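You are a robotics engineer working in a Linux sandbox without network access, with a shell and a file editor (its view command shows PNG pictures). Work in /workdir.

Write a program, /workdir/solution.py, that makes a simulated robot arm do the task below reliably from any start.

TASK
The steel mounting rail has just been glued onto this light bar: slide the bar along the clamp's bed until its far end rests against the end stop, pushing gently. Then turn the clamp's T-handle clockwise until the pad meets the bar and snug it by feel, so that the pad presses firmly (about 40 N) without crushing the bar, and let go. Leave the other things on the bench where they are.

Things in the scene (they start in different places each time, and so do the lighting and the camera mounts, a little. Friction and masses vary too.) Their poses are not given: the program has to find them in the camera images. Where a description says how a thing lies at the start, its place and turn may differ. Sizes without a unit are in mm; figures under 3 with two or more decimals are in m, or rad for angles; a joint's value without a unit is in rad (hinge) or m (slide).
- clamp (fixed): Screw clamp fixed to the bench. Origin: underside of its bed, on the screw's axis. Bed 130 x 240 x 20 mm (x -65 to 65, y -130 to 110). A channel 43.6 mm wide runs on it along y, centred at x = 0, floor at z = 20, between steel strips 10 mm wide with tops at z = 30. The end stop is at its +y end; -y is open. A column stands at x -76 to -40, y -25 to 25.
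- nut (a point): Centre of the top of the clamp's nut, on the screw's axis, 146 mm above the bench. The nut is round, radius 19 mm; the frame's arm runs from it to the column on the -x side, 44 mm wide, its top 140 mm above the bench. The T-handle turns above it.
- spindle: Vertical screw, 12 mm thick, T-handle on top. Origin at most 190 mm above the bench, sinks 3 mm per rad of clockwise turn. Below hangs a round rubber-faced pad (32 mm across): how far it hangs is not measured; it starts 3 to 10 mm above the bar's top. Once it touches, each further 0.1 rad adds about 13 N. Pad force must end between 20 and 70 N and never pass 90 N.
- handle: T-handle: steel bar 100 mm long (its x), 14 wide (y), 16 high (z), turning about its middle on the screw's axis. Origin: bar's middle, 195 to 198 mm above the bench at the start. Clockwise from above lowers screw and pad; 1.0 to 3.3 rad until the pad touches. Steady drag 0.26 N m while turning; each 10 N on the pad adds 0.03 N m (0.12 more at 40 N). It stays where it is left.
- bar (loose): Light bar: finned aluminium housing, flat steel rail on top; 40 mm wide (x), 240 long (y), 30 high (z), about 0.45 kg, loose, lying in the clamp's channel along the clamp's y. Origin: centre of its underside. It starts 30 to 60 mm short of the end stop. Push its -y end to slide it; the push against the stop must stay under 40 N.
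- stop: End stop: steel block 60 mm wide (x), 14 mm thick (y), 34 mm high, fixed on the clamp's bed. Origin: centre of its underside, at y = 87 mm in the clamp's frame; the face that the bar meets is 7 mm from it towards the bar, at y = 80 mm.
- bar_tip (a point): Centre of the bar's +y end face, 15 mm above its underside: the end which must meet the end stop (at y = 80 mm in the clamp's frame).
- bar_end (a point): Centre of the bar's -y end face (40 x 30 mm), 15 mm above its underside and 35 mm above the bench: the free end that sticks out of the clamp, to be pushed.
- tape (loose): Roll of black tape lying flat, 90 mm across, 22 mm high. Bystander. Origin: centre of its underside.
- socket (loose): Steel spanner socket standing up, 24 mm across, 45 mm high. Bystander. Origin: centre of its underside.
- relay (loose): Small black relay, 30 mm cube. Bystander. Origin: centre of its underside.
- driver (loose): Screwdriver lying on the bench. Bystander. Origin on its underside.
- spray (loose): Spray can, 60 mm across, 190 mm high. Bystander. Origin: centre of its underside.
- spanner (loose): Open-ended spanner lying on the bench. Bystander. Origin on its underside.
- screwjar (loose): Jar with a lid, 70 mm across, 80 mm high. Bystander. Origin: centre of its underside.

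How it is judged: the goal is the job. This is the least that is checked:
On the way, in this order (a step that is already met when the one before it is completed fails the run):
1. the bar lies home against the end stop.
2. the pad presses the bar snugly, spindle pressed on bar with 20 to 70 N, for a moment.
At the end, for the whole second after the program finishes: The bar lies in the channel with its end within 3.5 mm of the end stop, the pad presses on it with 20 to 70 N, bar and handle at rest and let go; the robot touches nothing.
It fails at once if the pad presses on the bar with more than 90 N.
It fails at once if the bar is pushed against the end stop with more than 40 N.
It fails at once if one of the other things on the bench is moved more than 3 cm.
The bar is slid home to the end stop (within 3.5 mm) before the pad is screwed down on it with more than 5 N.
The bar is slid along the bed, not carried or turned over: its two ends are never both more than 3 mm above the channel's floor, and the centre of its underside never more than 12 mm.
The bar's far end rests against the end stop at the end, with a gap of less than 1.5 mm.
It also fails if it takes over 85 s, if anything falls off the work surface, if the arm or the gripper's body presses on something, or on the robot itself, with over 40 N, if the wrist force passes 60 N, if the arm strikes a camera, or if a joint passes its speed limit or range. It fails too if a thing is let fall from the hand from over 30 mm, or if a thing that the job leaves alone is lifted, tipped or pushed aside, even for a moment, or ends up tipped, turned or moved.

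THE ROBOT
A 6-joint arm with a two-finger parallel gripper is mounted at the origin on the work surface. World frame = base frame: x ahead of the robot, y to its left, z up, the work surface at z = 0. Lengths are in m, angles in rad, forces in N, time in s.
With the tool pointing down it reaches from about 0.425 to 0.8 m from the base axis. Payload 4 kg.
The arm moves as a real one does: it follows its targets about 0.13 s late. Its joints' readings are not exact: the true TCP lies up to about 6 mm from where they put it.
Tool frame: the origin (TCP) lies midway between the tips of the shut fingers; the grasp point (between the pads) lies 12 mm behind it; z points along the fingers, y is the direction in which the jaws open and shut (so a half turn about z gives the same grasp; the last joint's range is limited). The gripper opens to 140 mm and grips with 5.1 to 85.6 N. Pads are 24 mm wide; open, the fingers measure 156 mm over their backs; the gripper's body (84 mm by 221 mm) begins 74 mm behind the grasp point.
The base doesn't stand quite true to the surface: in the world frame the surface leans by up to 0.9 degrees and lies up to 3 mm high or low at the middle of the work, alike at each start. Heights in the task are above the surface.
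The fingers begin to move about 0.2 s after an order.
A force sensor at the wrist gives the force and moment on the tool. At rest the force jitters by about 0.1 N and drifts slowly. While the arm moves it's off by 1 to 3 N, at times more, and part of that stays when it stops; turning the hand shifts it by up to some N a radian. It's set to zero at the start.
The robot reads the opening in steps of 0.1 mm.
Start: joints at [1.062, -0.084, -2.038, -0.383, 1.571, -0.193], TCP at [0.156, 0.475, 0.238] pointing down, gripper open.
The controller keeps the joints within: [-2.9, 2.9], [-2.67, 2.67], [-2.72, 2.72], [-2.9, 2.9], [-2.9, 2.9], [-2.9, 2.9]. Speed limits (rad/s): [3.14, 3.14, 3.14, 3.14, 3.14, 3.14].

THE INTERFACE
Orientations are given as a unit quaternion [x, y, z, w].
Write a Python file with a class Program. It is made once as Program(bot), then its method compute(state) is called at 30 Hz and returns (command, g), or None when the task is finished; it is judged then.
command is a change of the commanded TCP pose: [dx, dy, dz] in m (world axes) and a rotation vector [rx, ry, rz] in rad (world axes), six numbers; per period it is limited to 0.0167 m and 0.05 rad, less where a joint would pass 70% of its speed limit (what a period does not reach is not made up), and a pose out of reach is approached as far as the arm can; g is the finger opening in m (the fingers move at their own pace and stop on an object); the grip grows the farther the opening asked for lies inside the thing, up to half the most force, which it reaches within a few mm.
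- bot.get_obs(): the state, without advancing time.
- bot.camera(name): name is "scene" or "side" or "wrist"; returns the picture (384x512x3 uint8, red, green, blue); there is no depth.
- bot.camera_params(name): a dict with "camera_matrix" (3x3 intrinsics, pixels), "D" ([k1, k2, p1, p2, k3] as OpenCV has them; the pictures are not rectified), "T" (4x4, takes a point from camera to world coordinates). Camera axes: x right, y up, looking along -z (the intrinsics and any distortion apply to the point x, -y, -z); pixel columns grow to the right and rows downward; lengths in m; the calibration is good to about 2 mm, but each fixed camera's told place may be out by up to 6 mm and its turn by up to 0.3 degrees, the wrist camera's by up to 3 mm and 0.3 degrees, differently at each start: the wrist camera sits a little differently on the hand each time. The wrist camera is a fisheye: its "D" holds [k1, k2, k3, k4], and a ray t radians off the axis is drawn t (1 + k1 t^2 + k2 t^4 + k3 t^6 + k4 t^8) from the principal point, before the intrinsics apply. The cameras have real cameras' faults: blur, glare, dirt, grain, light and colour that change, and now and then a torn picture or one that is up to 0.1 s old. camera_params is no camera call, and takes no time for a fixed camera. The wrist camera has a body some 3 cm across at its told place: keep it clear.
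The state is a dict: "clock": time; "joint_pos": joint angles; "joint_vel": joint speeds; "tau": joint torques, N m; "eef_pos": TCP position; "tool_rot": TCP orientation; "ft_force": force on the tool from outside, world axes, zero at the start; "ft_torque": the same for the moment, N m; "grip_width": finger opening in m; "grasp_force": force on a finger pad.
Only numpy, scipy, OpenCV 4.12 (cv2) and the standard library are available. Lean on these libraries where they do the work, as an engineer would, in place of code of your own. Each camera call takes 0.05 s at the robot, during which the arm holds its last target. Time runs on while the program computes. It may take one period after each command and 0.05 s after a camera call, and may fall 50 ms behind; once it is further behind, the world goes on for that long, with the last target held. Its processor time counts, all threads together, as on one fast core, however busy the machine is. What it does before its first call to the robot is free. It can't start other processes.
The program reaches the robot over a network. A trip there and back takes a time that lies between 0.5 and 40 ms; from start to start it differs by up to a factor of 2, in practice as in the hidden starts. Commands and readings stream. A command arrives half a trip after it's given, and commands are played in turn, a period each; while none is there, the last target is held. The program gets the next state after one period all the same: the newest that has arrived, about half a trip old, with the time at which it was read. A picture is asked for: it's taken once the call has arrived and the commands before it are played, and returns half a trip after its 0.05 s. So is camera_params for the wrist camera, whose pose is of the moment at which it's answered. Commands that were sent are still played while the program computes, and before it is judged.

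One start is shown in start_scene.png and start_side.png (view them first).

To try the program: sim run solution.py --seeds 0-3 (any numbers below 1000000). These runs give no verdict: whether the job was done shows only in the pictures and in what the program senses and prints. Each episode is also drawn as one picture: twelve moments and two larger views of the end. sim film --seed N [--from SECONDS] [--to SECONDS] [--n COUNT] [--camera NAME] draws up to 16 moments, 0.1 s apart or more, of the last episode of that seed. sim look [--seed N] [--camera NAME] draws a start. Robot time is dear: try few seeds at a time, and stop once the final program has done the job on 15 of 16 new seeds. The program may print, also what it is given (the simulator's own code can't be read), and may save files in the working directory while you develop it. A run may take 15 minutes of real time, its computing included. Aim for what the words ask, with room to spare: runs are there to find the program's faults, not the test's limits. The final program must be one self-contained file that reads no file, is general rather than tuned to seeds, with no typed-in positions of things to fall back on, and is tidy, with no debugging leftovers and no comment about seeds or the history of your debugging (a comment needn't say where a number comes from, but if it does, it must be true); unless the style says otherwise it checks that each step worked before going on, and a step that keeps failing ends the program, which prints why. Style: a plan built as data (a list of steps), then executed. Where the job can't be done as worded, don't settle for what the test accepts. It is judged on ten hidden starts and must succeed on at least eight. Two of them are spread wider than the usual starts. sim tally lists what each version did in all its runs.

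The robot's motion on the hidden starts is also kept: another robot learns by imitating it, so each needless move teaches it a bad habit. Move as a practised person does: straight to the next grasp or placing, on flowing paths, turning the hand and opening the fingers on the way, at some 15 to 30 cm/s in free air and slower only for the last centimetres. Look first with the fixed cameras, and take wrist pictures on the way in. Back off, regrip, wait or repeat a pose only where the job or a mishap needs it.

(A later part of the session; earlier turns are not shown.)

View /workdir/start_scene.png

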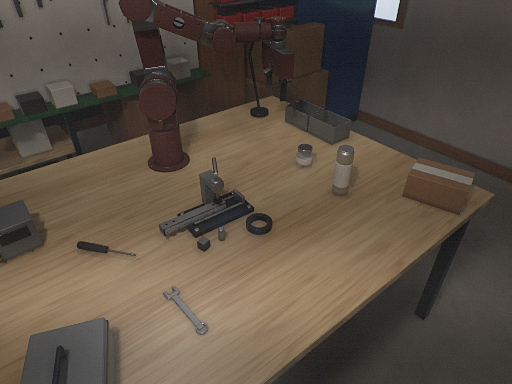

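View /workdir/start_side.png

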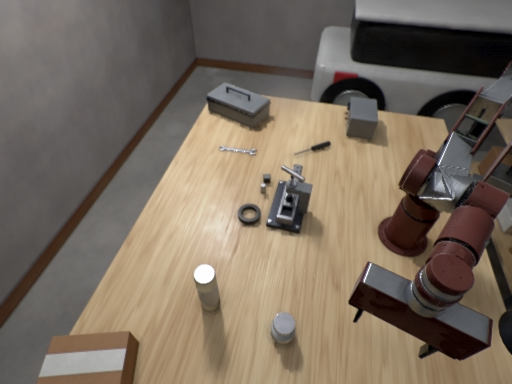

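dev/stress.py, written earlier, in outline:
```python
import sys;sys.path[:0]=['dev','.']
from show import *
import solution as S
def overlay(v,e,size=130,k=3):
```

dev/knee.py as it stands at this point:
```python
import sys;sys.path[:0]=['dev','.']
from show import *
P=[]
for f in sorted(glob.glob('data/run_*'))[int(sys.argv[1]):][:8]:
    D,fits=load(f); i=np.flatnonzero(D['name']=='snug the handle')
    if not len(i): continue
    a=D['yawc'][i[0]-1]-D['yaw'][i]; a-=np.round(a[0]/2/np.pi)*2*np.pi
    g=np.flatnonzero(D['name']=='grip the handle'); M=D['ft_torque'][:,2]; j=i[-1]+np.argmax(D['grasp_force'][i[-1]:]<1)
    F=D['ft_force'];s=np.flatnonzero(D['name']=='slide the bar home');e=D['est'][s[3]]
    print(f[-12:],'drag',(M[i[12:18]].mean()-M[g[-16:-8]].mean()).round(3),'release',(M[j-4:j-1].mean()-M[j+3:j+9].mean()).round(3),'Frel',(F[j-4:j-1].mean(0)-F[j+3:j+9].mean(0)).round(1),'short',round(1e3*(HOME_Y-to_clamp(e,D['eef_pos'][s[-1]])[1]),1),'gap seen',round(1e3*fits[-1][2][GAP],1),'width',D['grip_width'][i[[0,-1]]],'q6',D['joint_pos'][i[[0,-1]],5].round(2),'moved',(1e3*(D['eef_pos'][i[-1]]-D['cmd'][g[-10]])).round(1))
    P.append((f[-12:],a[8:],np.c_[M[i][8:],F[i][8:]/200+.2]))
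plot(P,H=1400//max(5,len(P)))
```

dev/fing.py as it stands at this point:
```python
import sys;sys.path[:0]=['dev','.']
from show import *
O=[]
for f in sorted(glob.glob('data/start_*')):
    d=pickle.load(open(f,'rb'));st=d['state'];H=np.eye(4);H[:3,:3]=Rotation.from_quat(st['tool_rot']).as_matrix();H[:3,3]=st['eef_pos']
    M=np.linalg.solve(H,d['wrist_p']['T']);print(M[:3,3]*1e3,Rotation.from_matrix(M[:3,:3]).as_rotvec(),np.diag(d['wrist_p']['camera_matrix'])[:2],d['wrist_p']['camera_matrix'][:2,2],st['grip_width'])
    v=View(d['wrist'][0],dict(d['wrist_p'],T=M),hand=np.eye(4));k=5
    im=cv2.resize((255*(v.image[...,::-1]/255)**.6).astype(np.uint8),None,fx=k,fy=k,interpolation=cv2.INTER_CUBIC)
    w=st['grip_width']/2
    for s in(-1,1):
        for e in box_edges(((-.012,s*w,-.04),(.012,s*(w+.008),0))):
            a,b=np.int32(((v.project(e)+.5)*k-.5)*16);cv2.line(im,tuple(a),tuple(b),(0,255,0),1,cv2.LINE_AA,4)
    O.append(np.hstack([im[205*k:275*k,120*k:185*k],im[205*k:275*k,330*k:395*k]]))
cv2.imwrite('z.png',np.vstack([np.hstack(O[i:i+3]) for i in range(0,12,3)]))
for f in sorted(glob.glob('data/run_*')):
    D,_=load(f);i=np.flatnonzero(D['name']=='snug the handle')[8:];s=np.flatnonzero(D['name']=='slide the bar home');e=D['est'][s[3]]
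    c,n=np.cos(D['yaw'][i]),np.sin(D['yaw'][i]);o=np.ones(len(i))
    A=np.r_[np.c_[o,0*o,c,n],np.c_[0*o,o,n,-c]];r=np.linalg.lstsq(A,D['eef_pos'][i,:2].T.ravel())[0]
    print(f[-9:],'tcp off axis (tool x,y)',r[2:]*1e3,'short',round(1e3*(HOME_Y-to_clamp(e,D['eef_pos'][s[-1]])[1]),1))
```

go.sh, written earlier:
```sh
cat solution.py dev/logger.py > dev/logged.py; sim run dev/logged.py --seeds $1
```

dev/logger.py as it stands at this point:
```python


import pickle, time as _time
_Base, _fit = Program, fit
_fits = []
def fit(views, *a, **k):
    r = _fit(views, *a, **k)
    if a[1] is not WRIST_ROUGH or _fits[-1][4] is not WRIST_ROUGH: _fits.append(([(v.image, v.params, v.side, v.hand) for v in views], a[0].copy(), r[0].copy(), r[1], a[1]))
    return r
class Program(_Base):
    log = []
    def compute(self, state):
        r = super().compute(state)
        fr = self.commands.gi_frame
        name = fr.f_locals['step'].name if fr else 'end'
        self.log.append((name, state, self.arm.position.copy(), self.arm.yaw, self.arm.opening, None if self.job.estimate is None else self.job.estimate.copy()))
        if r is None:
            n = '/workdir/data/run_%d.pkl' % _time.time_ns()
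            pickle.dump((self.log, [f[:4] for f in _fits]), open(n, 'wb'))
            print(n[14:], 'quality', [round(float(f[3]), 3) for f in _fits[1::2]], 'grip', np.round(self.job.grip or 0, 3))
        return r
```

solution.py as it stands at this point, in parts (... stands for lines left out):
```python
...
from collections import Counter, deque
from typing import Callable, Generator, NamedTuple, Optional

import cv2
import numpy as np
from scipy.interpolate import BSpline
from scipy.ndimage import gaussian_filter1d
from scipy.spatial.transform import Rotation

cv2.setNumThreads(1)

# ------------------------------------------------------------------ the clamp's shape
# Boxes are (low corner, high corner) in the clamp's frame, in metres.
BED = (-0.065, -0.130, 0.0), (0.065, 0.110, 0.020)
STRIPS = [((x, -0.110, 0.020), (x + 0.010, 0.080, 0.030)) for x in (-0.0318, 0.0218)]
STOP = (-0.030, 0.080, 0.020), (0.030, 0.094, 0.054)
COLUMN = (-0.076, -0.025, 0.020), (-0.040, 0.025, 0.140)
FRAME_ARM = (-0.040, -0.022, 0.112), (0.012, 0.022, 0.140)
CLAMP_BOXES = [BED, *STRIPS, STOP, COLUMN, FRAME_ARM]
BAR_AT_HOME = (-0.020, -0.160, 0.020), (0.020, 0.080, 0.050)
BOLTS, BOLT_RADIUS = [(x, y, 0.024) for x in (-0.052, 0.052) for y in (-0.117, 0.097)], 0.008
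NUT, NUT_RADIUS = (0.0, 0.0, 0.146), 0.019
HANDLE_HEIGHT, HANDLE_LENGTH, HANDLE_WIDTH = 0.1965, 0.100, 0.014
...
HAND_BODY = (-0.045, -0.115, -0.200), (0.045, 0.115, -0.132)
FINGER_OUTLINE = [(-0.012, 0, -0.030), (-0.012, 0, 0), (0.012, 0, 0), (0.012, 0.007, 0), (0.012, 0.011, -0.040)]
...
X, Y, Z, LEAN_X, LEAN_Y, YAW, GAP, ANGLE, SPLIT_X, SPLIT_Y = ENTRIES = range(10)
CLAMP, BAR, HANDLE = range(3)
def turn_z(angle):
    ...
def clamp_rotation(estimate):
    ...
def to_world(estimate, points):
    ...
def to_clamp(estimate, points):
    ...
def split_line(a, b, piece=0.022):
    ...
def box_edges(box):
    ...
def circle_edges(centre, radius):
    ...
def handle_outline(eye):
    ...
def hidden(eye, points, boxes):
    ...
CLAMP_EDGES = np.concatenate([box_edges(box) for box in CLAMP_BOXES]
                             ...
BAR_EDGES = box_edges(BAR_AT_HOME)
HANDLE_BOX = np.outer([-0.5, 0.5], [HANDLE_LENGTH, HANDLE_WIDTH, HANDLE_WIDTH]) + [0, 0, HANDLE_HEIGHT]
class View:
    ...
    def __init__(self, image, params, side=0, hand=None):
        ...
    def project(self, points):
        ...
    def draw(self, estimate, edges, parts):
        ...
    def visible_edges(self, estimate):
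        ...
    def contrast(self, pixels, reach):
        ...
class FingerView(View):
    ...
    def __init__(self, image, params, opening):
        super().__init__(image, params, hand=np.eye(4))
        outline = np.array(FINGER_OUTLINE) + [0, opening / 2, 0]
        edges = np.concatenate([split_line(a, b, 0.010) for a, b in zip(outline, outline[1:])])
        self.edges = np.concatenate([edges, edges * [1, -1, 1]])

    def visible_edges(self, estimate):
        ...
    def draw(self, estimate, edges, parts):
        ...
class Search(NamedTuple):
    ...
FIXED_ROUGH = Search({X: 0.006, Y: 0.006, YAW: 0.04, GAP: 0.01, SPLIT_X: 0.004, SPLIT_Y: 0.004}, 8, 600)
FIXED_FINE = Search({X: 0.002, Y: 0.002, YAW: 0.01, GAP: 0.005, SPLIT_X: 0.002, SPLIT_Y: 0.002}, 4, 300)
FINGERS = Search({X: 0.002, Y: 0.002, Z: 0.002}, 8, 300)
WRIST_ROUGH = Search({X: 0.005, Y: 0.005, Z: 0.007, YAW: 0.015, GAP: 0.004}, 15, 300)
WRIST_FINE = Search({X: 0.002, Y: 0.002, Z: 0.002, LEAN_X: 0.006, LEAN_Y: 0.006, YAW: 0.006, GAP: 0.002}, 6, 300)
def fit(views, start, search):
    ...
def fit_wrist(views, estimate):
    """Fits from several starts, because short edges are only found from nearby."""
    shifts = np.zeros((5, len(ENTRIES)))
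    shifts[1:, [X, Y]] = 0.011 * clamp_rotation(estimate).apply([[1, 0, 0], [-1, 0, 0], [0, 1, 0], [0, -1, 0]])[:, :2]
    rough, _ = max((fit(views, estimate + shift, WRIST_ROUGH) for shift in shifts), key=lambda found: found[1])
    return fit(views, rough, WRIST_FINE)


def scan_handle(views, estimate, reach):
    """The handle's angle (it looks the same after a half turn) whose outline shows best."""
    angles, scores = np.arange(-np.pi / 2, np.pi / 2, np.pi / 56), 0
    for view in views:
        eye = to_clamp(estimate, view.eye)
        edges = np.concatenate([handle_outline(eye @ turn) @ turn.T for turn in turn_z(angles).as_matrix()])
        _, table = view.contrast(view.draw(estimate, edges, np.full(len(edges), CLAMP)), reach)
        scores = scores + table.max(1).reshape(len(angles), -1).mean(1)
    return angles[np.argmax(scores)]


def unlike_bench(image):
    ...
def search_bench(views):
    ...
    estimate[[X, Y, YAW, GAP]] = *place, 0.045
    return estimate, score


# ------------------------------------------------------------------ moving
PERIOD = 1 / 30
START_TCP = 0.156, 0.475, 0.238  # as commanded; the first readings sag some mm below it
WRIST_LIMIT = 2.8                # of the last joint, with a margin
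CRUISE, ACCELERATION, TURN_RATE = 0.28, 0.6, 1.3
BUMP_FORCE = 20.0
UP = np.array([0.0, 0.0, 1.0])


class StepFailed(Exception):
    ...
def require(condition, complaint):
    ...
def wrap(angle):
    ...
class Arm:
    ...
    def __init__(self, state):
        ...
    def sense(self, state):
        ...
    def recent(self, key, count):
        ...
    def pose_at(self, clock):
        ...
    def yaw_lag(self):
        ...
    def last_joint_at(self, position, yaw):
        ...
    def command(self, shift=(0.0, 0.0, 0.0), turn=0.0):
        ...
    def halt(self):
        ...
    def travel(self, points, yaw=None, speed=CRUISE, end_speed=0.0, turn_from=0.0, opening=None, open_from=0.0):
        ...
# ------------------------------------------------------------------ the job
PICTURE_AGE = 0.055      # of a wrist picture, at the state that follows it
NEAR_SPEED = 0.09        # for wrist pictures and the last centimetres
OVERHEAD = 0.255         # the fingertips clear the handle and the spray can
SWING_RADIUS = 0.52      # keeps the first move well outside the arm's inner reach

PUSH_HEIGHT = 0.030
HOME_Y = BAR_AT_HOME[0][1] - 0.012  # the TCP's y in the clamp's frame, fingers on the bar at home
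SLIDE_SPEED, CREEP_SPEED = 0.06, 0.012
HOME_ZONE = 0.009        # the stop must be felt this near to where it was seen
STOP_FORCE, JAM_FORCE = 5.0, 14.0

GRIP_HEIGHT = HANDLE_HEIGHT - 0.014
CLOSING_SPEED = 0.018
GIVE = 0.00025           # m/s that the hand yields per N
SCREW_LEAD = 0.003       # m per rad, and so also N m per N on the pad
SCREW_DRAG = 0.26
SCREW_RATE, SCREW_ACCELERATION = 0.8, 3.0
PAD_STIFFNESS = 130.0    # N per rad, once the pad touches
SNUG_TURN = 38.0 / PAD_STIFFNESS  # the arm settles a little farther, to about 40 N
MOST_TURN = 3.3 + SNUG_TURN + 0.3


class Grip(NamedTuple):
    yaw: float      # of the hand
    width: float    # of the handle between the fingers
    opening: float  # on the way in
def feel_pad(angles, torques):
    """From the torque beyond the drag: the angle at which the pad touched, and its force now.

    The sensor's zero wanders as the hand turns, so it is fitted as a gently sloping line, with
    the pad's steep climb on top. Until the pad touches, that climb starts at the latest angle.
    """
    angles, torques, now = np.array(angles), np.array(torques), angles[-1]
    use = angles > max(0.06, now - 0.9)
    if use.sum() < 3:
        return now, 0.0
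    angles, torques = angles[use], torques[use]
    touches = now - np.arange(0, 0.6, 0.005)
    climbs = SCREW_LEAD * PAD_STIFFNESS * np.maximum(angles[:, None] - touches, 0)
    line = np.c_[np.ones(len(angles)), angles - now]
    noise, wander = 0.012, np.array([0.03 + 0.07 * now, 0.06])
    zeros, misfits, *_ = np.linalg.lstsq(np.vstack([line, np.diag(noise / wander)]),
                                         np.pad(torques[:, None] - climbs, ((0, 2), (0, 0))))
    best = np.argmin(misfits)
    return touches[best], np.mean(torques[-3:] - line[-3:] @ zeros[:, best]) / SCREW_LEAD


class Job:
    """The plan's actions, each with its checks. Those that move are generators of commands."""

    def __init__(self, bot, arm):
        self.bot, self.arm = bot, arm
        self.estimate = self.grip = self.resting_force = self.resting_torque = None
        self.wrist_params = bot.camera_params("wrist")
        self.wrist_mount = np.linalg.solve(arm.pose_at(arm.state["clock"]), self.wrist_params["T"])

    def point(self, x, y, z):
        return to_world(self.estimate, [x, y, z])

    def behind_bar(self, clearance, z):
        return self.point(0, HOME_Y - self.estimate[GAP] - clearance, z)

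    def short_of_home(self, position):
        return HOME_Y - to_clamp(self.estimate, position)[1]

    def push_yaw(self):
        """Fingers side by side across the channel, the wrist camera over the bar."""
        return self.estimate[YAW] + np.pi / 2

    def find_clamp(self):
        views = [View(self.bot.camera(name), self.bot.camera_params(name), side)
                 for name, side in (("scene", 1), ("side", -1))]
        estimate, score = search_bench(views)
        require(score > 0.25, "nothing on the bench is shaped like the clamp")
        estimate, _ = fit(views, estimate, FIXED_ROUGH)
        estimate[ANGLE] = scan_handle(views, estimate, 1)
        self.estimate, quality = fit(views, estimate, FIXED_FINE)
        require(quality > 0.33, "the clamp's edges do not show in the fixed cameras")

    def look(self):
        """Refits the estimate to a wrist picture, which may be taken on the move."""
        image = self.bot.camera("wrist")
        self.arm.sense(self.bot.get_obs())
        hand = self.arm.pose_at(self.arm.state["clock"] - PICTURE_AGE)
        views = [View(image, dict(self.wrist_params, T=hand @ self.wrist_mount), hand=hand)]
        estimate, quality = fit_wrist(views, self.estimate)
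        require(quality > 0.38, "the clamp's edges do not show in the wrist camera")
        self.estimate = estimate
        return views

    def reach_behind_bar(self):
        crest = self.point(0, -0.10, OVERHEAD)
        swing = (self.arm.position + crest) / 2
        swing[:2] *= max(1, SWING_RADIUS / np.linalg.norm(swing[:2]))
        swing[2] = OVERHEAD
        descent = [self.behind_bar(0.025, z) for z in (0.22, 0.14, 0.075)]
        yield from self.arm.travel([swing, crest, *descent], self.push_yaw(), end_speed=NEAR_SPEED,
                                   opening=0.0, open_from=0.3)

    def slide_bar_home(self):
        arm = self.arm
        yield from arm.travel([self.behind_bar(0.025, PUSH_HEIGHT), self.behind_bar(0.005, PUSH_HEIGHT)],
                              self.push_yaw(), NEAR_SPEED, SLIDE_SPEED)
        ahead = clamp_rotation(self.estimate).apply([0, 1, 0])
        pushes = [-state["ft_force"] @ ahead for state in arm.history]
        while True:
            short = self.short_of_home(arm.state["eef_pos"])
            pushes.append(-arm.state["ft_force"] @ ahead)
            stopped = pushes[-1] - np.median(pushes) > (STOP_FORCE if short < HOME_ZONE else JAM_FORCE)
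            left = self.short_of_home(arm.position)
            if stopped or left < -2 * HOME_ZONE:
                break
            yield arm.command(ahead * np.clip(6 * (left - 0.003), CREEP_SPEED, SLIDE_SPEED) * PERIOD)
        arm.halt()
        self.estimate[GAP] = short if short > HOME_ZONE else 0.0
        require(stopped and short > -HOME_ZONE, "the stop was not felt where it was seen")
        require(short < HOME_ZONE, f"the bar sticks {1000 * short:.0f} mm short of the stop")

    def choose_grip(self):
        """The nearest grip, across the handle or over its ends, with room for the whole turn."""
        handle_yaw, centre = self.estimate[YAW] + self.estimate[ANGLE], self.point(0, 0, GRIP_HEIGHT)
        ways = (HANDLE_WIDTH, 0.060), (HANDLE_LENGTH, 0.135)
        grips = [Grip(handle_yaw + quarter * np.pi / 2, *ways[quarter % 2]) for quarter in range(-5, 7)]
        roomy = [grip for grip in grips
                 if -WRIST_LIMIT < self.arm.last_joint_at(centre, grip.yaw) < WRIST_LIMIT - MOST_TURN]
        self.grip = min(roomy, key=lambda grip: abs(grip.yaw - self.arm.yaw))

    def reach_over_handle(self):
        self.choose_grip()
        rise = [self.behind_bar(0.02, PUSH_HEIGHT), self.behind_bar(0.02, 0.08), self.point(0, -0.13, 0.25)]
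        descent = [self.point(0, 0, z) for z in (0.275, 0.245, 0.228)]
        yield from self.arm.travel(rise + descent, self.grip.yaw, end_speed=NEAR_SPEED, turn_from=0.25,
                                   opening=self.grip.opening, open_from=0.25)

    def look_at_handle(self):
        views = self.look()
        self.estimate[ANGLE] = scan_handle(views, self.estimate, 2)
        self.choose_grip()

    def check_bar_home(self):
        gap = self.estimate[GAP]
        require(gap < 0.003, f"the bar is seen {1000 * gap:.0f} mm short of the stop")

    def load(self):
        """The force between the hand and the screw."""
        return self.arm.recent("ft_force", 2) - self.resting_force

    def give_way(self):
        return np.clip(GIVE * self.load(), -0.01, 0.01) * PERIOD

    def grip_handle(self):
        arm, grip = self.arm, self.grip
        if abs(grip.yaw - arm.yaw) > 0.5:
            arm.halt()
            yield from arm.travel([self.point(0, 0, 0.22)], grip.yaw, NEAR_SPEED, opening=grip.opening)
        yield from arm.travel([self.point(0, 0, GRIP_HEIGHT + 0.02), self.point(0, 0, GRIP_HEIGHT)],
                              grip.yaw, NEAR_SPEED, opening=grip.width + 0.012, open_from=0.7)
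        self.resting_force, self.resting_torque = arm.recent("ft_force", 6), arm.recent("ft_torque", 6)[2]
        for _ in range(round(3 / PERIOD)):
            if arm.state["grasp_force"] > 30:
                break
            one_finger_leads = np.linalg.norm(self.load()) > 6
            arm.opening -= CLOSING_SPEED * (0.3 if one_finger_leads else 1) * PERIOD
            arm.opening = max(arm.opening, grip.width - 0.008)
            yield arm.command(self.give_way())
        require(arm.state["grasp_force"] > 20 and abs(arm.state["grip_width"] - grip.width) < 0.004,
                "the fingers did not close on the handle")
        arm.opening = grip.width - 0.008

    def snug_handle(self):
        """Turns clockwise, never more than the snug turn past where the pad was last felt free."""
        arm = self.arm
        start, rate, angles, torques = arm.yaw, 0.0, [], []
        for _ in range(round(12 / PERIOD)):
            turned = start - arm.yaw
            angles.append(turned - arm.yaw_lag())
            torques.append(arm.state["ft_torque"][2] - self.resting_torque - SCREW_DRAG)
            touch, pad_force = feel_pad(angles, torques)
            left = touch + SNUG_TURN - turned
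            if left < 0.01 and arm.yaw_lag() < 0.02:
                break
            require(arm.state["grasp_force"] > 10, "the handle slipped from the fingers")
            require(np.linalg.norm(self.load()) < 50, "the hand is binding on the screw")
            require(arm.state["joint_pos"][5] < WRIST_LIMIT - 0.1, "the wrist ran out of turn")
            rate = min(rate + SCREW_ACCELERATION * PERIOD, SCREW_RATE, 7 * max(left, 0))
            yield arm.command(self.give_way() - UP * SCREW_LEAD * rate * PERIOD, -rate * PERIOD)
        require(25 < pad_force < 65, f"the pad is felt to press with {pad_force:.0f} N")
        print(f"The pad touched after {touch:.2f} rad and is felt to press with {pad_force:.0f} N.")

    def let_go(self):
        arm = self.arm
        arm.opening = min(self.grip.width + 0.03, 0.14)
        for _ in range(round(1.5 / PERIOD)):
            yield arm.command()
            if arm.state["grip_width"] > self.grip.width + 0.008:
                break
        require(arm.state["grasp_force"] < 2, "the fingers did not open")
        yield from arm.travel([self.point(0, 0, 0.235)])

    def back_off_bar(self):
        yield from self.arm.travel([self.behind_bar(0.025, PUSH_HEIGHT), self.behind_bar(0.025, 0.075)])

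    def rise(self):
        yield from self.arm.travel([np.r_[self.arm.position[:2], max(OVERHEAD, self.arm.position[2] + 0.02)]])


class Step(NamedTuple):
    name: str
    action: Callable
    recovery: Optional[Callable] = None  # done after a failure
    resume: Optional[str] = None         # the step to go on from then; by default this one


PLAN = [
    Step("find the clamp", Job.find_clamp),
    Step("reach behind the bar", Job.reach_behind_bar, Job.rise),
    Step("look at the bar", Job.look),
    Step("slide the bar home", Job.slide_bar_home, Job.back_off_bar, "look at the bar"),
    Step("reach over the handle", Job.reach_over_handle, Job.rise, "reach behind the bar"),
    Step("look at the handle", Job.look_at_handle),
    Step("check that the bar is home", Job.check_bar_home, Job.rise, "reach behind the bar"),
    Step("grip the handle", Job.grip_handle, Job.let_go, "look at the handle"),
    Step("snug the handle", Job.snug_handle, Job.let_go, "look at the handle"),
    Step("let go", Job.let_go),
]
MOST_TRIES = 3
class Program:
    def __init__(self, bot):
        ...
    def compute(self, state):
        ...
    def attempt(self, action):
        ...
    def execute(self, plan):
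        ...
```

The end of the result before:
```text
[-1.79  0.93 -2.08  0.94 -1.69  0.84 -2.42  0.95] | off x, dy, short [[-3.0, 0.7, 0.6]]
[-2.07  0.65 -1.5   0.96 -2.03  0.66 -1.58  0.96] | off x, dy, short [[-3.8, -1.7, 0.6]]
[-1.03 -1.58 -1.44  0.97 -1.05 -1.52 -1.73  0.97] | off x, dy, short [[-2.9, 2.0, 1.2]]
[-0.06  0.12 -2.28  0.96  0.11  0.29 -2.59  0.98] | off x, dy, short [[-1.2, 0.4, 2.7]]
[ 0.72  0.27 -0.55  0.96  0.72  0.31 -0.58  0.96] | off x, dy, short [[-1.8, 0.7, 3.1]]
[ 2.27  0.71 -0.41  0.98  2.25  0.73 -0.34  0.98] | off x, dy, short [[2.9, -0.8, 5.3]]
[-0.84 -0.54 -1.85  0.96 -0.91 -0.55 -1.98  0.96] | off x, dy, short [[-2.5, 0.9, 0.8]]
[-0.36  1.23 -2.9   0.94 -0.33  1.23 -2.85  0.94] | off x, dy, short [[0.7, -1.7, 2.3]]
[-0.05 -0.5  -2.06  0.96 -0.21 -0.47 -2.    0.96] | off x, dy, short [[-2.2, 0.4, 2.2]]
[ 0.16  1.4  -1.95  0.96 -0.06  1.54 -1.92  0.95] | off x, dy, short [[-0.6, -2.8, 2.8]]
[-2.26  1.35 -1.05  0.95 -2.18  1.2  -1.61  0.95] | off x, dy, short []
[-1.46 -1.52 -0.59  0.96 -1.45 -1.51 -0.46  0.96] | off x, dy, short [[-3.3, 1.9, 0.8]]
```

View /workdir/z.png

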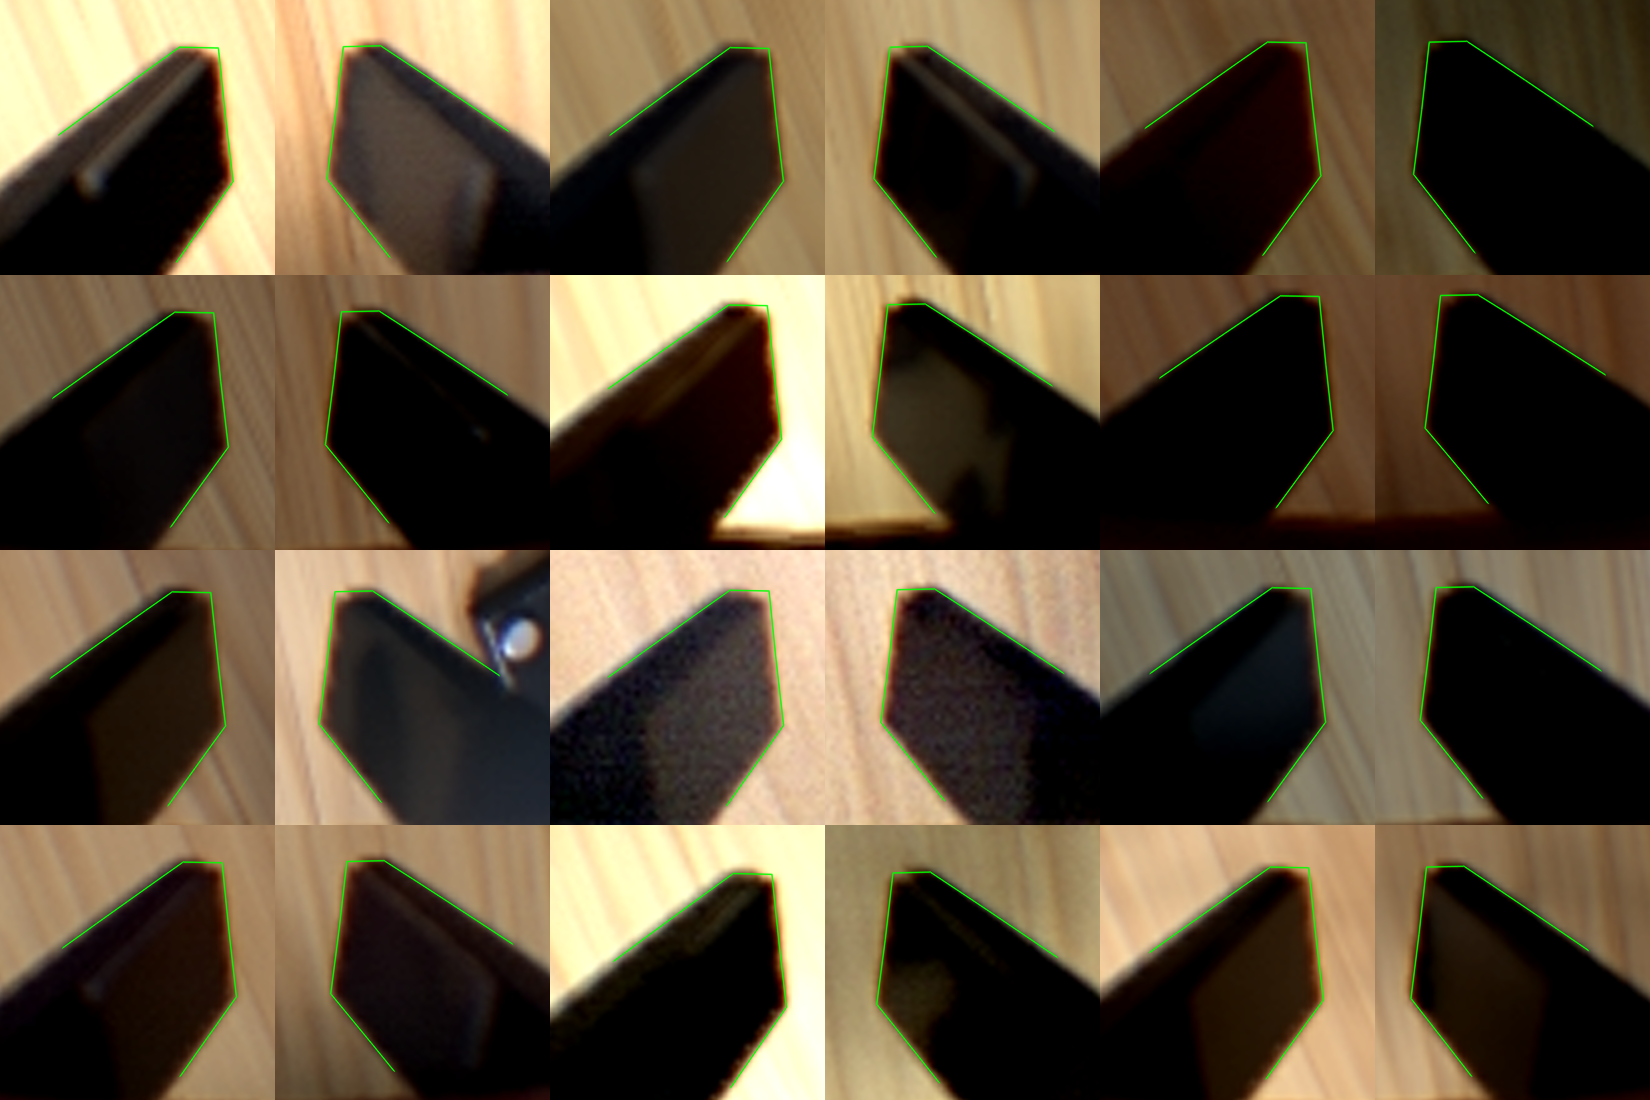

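```bash
cd /workdir; export OPENBLAS_NUM_THREADS=1; cat > dev/axis.py <<'E'
import sys;sys.path[:0]=['dev','.']
from stress import *
cal=[]
for f in sorted(glob.glob('data/start_*')):
    d=pickle.load(open(f,'rb'));st=d['state'];H=np.eye(4);H[:3,:3]=Rotation.from_quat(st['tool_rot']).as_matrix();H[:3,3]=st['eef_pos']
    M=np.linalg.solve(H,d['wrist_p']['T'])
    e,q=fit([FingerView(d['wrist'][0],dict(d['wrist_p'],T=M),st['grip_width'])],np.zeros(10),FINGERS)
    cal.append((search_bench([View(d[n][0],d[n+'_p']) for n in('scene','side')])[0][:2],e[:3]))
class HV(View):
    def visible_edges(s,e):
        E,p=View.visible_edges(s,e);return E[p==HANDLE],p[p==HANDLE]
A_=[]
for f in sorted(glob.glob('data/run_*'))[:11]:
    D,fits=load(f);i=np.flatnonzero(D['name']=='snug the handle')[8:]
    c,n=np.cos(D['yaw'][i]),np.sin(D['yaw'][i]);o=np.ones(len(i))
    A=np.r_[np.c_[o,0*o,c,n],np.c_[0*o,o,n,-c]];r=np.linalg.lstsq(A,D['eef_pos'][i,:2].T.ravel())[0]
    sh=min(cal,key=lambda c:np.linalg.norm(c[0]-fits[1][2][:2]))[1]
    v=mk(fits[-1][0][0]);Rh=v.hand[:3,:3];T=v.params['T'].copy();T[:3,3]-=Rh@sh
    v=View(v.image,dict(v.params,T=T),hand=v.hand)
    err=lambda e:(np.r_[to_world(e,[0,0,.1965])[:2]-r[:2],0]@Rh)[:2]*1e3
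    st=fits[3][2].copy();st[GAP]=0
    e1,_=fit_wrist([v],st);e1[ANGLE]=scan_handle([v],e1,2)
    e2,_=fit([v],e1,Search({**WRIST_FINE.spread,ANGLE:.03},6,300))
    e3,_=fit([HV(v.image,v.params,hand=v.hand)],e1,Search({X:.0015,Y:.0015,ANGLE:.03},5,300))
    A_.append(np.r_[err(fits[-1][2]),err(e1),err(e2),err(e3)]);print(A_[-1].round(1),e1[ANGLE].round(3),e2[ANGLE].round(3),e3[ANGLE].round(3),e1[2:5],e2[2:5])
print(np.mean(A_,0).round(2),np.std(A_,0).round(2))
E
python3 dev/axis.py
```

```text
[-3.4  0.  -1.2 -0.1 -1.   1.1 -1.9 -0.3] -0.168 -0.168 -0.139 [-0.0037 -0.0121  0.0058] [-0.0049 -0.0182  0.0108]
[-1.5 -0.3 -1.9 -0.3 -1.5  0.2 -2.9 -0.5] -0.673 -0.656 -0.669 [-0.0059 -0.0057  0.0011] [-0.0051 -0.0087  0.0026]
[-1.9 -0.6 -2.3 -1.4 -1.2 -0.7 -3.2 -0.7] -0.954 -0.948 -0.945 [-0.0079 -0.0034 -0.003 ] [-0.0072 -0.01   -0.0006]
[-2.1 -2.2 -1.4 -0.7 -0.7 -0.7  0.  -0.4] -0.617 -0.609 -0.63 [-0.0046 -0.0085 -0.0038] [-0.0051 -0.0132 -0.0029]
[-3.8  1.7 -1.1  1.4 -2.   3.1 -1.6  4. ] -1.571 -1.579 -1.568 [-0.0049 -0.0065  0.0065] [-0.0051 -0.0093  0.0174]
[-0.4  2.  -0.1  0.1  0.1  0.  -0.3 -0.9] -0.449 -0.429 -0.431 [-0.0027 -0.009   0.0014] [-0.0028 -0.0108  0.0014]
[-2.2  0.  -3.1  0.3 -1.7  0.2 -1.2  0.4] 0.0 0.001 0.001 [-0.005  -0.0031 -0.0015] [-0.005  -0.0083 -0.003 ]
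[-2.5 -0.9 -1.9 -0.3 -2.  -0.1 -1.8  0.6] -0.168 -0.164 -0.156 [-0.0062 -0.0075 -0.0031] [-0.0063 -0.0078 -0.0027]
[ 3.   1.3  0.5  0.5  1.6  0.2 -1.2  0.2] -0.505 -0.501 -0.499 [-0.0079 -0.0156 -0.001 ] [-0.0083 -0.0179 -0.0064]
[-0.2  3.  -0.   1.7 -0.3  1.3 -1.3  0.8] -0.449 -0.438 -0.433 [-0.0036 -0.0036  0.0035] [-0.0037 -0.0036  0.0014]
[-3.3 -2.1 -1.5 -1.1 -1.5 -0.4 -1.9 -0.7] -0.841 -0.862 -0.862 [-0.0053 -0.0076  0.001 ] [-0.0064 -0.0095  0.0042]
[-1.66  0.18 -1.28  0.02 -0.94  0.38 -1.55  0.23] [1.83 1.58 1.02 0.88 1.02 1.04 0.92 1.3 ]
```

```bash
cd /workdir; export OPENBLAS_NUM_THREADS=1; cat > dev/scan.py <<'E'
import sys;sys.path[:0]=['dev','.']
from stress import *
angles=np.arange(-np.pi/2,np.pi/2,np.pi/56)
def tab(view,e,reach):
    eye=to_clamp(e,view.eye)
    edges=np.concatenate([handle_outline(eye@t)@t.T for t in turn_z(angles).as_matrix()])
    return view.contrast(view.draw(e,edges,np.full(len(edges),CLAMP)),reach)[1].reshape(len(angles),12,-1)
P=[]
for f in sorted(glob.glob('data/run_*'))[:11]:
    D,fits=load(f);v=mk(fits[-1][0][0]);e=fits[-1][2]
    T=tab(v,e,2);a=T.max(2);fx=[tab(mk(x),fits[1][2],1).max(2).mean(1) for x in fits[1][0]]
    P.append((f[-9:],angles,np.c_[a.mean(1),fx[0],fx[1],np.exp(np.log(a+.03).mean(1))]))
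plot(P[:6],'a.png',900,200);plot(P[5:],'b.png',900,200);cv2.imwrite('z.png',np.hstack([cv2.imread('a.png'),cv2.imread('b.png')]))
E
python3 dev/scan.py
```

View /workdir/z.png

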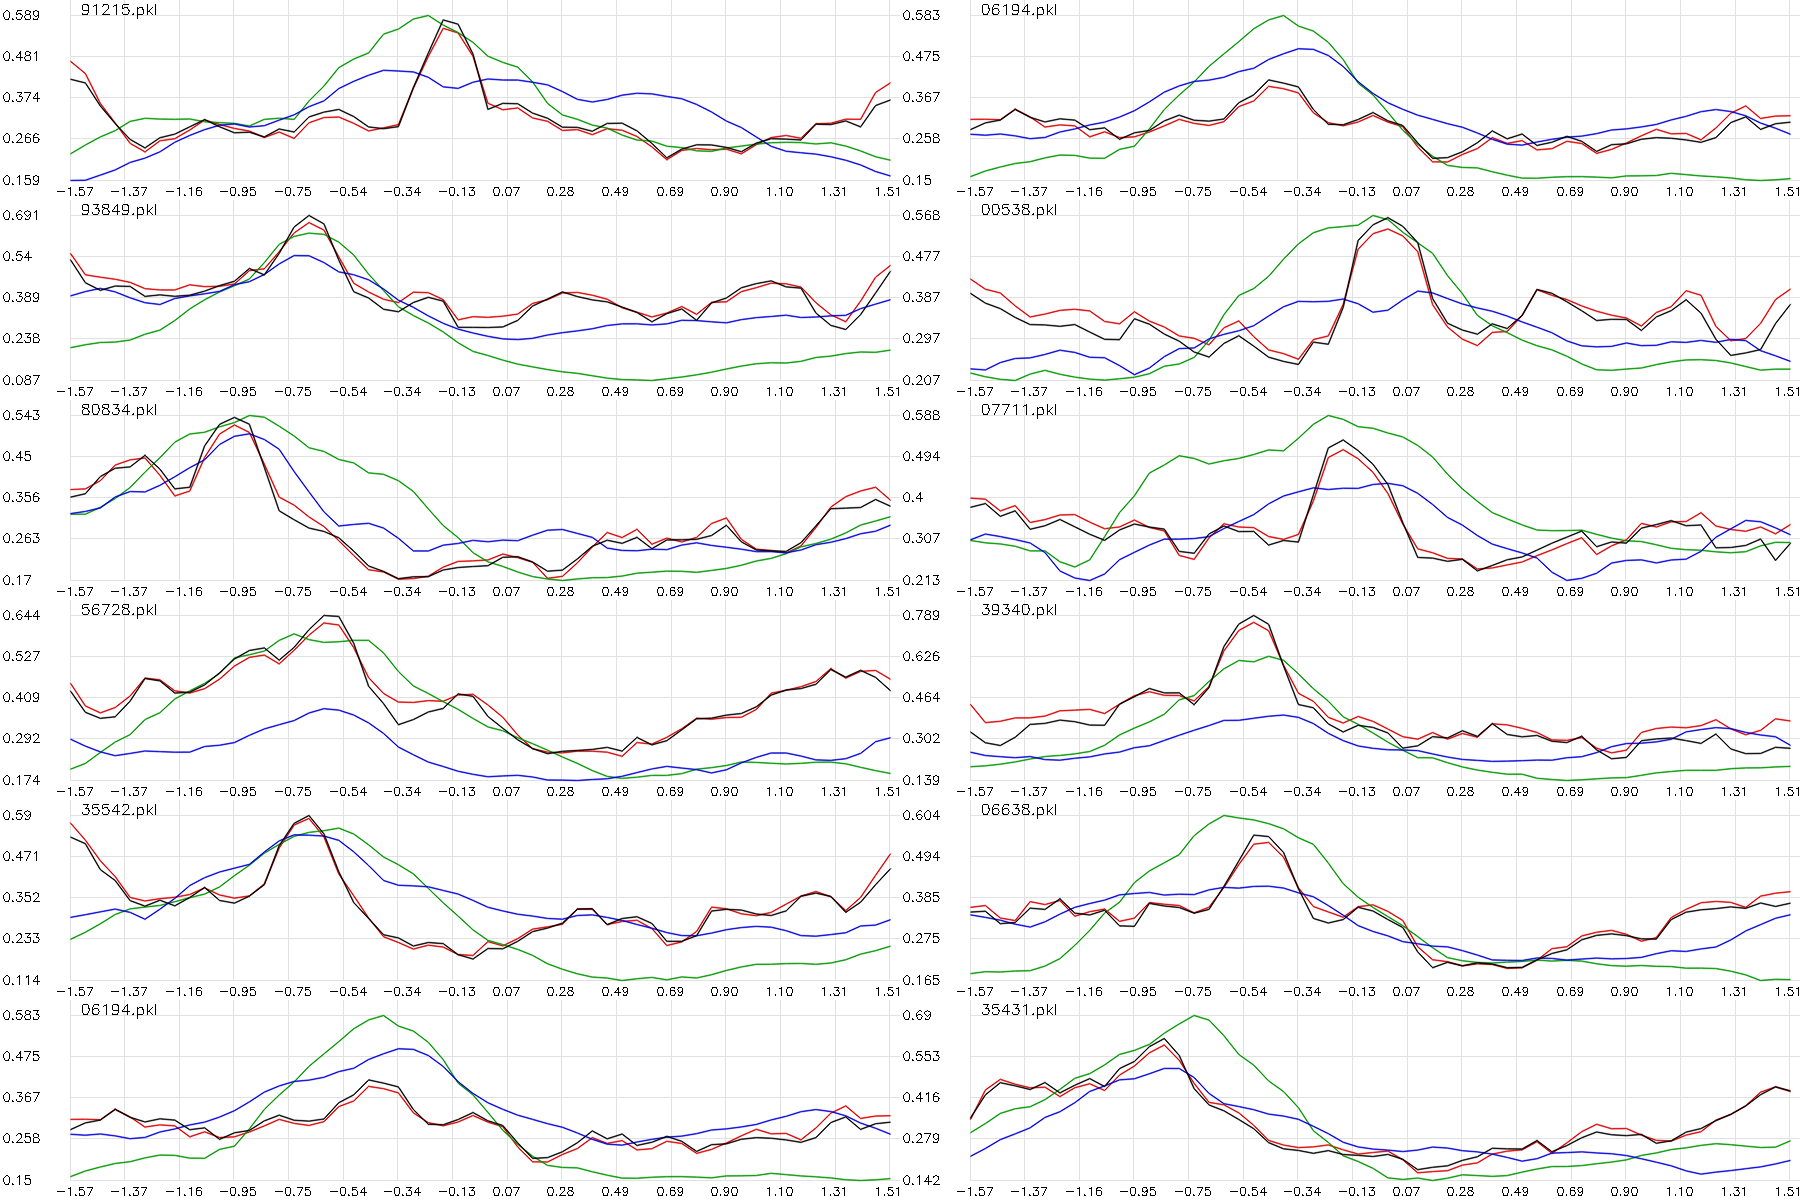

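```bash
cd /workdir; export OPENBLAS_NUM_THREADS=1; python3 - <<'E'
s=open('solution.py').read()
def rep(a,b):
    global s
    assert s.count(a)==1,(s.count(a),a)
    s=s.replace(a,b)
rep('''def scan_handle(views, estimate, reach):
    """The handle's angle (it looks the same after a half turn) whose outline shows best."""
    angles, scores = np.arange(-np.pi / 2, np.pi / 2, np.pi / 56), 0
''','''def scan_handle(views, estimate, reach, trust=0.0):
    """The handle's angle (it looks the same after a half turn) whose outline shows best.

    From above, the bar's edges can pass for that outline; `trust` favours the angle known so far.
    """
    angles = np.arange(-np.pi / 2, np.pi / 2, np.pi / 56)
    scores = trust * np.cos(2 * (angles - estimate[ANGLE]))
''')
rep("scores = scores + table.max(1).reshape(len(angles), -1).mean(1)","scores += gmean(table.max(1).reshape(len(angles), -1) + 0.03, axis=1)")
rep("import Rotation\n","import Rotation\nfrom scipy.stats import gmean\n")
rep("scan_handle(views, self.estimate, 2)\n        self.choose_grip()","scan_handle(views, self.estimate, 2, trust=0.1)\n        self.choose_grip(spare=0.0)")
rep("        self.choose_grip()\n","        self.choose_grip(spare=0.2)\n")
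rep('''    def choose_grip(self):
        """The nearest grip, across the handle or over its ends, with room for the whole turn."""''','''    def choose_grip(self, spare):
        """The nearest grip, across the handle or over its ends, with room for the whole turn."""''')
rep('''        roomy = [grip for grip in grips
                 if -WRIST_LIMIT < self.arm.last_joint_at(centre, grip.yaw) < WRIST_LIMIT - MOST_TURN]
''','''        limit = WRIST_LIMIT - spare
        roomy = [grip for grip in grips if -limit < self.arm.last_joint_at(centre, grip.yaw) < limit - MOST_TURN]
''')
rep("WRIST_LIMIT = 2.8 ","WRIST_LIMIT = 2.85")
rep("MOST_TURN = 3.3 + SNUG_TURN + 0.3","FREE_TURN = 0.8          # the pad cannot touch this early\nMOST_TURN = 3.4 + SNUG_TURN")
rep('arm.state["joint_pos"][5] < WRIST_LIMIT - 0.1','arm.last_joint_at(arm.position, arm.yaw) < WRIST_LIMIT')
rep("GIVE = 0.00025 ","GIVE = 0.0002  ")
rep("0.03 + 0.07 * now, 0.06","0.03 + 0.12 * now, 0.1")
rep("[0][1] - 0.012 ","[0][1] - 0.014 ")
rep("outline = np.array(FINGER_OUTLINE) + [0, opening / 2, 0]","outline = np.array(FINGER_OUTLINE) + [0, opening / 2 + 0.0005, 0]")
rep('''        self.wrist_params = bot.camera_params("wrist")
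        self.wrist_mount = np.linalg.solve(arm.pose_at(arm.state["clock"]), self.wrist_params["T"])
''','''        self.wrist_params = self.wrist_mount = None
        self.free_turn = FREE_TURN
''')
rep('''    def find_clamp(self):''','''    def calibrate_wrist_camera(self):
        """Corrects the camera's told place on the hand by where it sees the fingers."""
        state, self.wrist_params = self.arm.state, self.bot.camera_params("wrist")
        self.wrist_mount = np.linalg.solve(self.arm.pose_at(state["clock"]), self.wrist_params["T"])
        view = FingerView(self.bot.camera("wrist"), dict(self.wrist_params, T=self.wrist_mount), state["grip_width"])
        shift, quality = fit([view], np.zeros(len(ENTRIES)), FINGERS)
        require(quality > 0.6, "the fingers do not show in the wrist camera")
        self.wrist_mount[:3, 3] -= shift[:3]

    def find_clamp(self):''')
rep('''    Step("find the clamp",''','''    Step("calibrate the wrist camera", Job.calibrate_wrist_camera),
    Step("find the clamp",''')
rep("left = touch + SNUG_TURN - turned","left = max(touch + SNUG_TURN - turned, self.free_turn)")
rep('''            yield arm.command(self.give_way() - UP * SCREW_LEAD * rate * PERIOD, -rate * PERIOD)
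''','''            turn = rate * PERIOD
            self.free_turn -= turn
            self.estimate[ANGLE] -= turn
            yield arm.command(self.give_way() - UP * SCREW_LEAD * turn, -turn)
''')
rep('''        arm = self.arm
        arm.opening = min(self.grip.width + 0.03, 0.14)
''','''        arm = self.arm
        held = max(self.grip.width, arm.state["grip_width"])
        arm.opening = min(held + 0.03, 0.14)
''')
rep('> self.grip.width + 0.008:','> held + 0.008:')
open('solution.py','w').write(s)
s=open('dev/logger.py').read()
s=s.replace("    if a[1] is not WRIST_ROUGH or","    if a[1] is FINGERS: print('fingers',(r[0][:3]*1e3).round(1),round(r[1],2))\n    elif a[1] is not WRIST_ROUGH or")
open('dev/logger.py','w').write(s)
E
sh dev/go.sh 5,9,12,13,14,15 | grep -v drawn;  python3 dev/knee.py -6; python3 dev/fing.py | tail -6;  python3 dev/knee.py -6 >/dev/null
```

View /workdir/z.png

```text
seed 5: ran (15.52 s, 0.16 s of it while the program computed)
  peaks (forces smoothed over 0.04 s; joint_speed as a share of its limit): {'wrist_N': 11.2, 'joint_speed': 0.37}
  printed:
    fingers [ 1.9  0.7 -0.2] 0.99
    The pad touched after 2.26 rad and is felt to press with 37 N.
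    Done: the bar is home and the clamp is snug.
    run_1799225109376532843.pkl quality [0.514, 0.678, 0.611] grip [2.483 0.014 0.06 ]
seed 9: ran (15.15 s, 0.32 s of it while the program computed)
  peaks (forces smoothed over 0.04 s; joint_speed as a share of its limit): {'wrist_N': 25.66, 'joint_speed': 0.4}
  printed:
    fingers [-0.4  1.4 -1.1] 0.97
    The pad touched after 1.79 rad and is felt to press with 38 N.
    Done: the bar is home and the clamp is snug.
    run_1799225108660729206.pkl quality [0.523, 0.745, 0.668] grip [1.316 0.1   0.135]
seed 12: ran (16.08 s, 0.3 s of it while the program computed)
  peaks (forces smoothed over 0.04 s; joint_speed as a share of its limit): {'wrist_N': 21.51, 'joint_speed': 0.37}
  printed:
    fingers [ 0.8 -0.3 -1.3] 0.98
    The pad touched after 2.26 rad and is felt to press with 37 N.
    Done: the bar is home and the clamp is snug.
    run_1799225110643377227.pkl quality [0.426, 0.497, 0.643] grip [2.126 0.014 0.06 ]
seed 13: ran (15.07 s, 0.31 s of it while the program computed)
  peaks (forces smoothed over 0.04 s; joint_speed as a share of its limit): {'wrist_N': 8.03, 'joint_speed': 0.28}
  printed:
    fingers [-0.4  1.9 -1.2] 0.96
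    The pad touched after 1.86 rad and is felt to press with 37 N.
    Done: the bar is home and the clamp is snug.
    run_1799225108991012120.pkl quality [0.518, 0.746, 0.687] grip [2.243 0.014 0.06 ]
seed 14: ran (14.98 s, 0.33 s of it while the program computed)
  peaks (forces smoothed over 0.04 s; joint_speed as a share of its limit): {'wrist_N': 17.86, 'joint_speed': 0.52}
  printed:
    fingers [-1.7  0.9 -1. ] 0.98
    The pad touched after 1.33 rad and is felt to press with 38 N.
    Done: the bar is home and the clamp is snug.
    run_1799225123817430785.pkl quality [0.494, 0.78, 0.686] grip [0.81  0.1   0.135]
seed 15: ran (16.63 s, 0.27 s of it while the program computed)
  peaks (forces smoothed over 0.04 s; joint_speed as a share of its limit): {'wrist_N': 8.26, 'joint_speed': 0.32}
  printed:
    fingers [-0.5 -2.4 -2. ] 0.96
    The pad touched after 2.90 rad and is felt to press with 37 N.
    Done: the bar is home and the clamp is snug.
    run_1799225126302640732.pkl quality [0.428, 0.779, 0.606] grip [1.14  0.1   0.135]
6 run
60729206.pkl drag 0.28 release 0.421 Frel [ 3.6  2.6 -3.2] short 1.5 gap seen -1.6 width [0.0998 0.0998] q6 [-1.51  0.56] moved [-1.5  0.8 -6. ]
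91012120.pkl drag 0.27 release 0.375 Frel [-3.6 -1.2  2.4] short 0.9 gap seen -0.2 width [0.0139 0.0139] q6 [-2.23 -0.1 ] moved [-0.4  0.2 -5.8]
76532843.pkl drag 0.306 release 0.382 Frel [-3.8 -5.1  4.4] short 1.4 gap seen -0.6 width [0.0138 0.0138] q6 [-2.37  0.16] moved [ 2.5 -1.2 -7.1]
43377227.pkl drag 0.248 release 0.398 Frel [-0.4  3.2 -1.2] short -2.5 gap seen -1.2 width [0.0139 0.0139] q6 [-2.23  0.29] moved [-1.5  2.8 -6.9]
17430785.pkl drag 0.296 release 0.425 Frel [-3.9 -3.8 -0.3] short 0.4 gap seen -1.2 width [0.0998 0.0998] q6 [-1.08  0.51] moved [-0.6 -0.9 -4.5]
02640732.pkl drag 0.251 release 0.398 Frel [ 1.1  5.2 -1.3] short 1.0 gap seen -1.8 width [0.0999 0.0998] q6 [-1.16  2.01] moved [ 0.7  1.2 -8.9]
29206.pkl tcp off axis (tool x,y) [-0.203  -0.0016] short 1.5
12120.pkl tcp off axis (tool x,y) [-0.2065  0.0671] short 0.9
32843.pkl tcp off axis (tool x,y) [1.617  0.0464] short 1.4
77227.pkl tcp off axis (tool x,y) [-1.6764  0.0857] short -2.5
30785.pkl tcp off axis (tool x,y) [ 1.7475 -0.0688] short 0.4
40732.pkl tcp off axis (tool x,y) [-0.7289  0.0041] short 1.0
```

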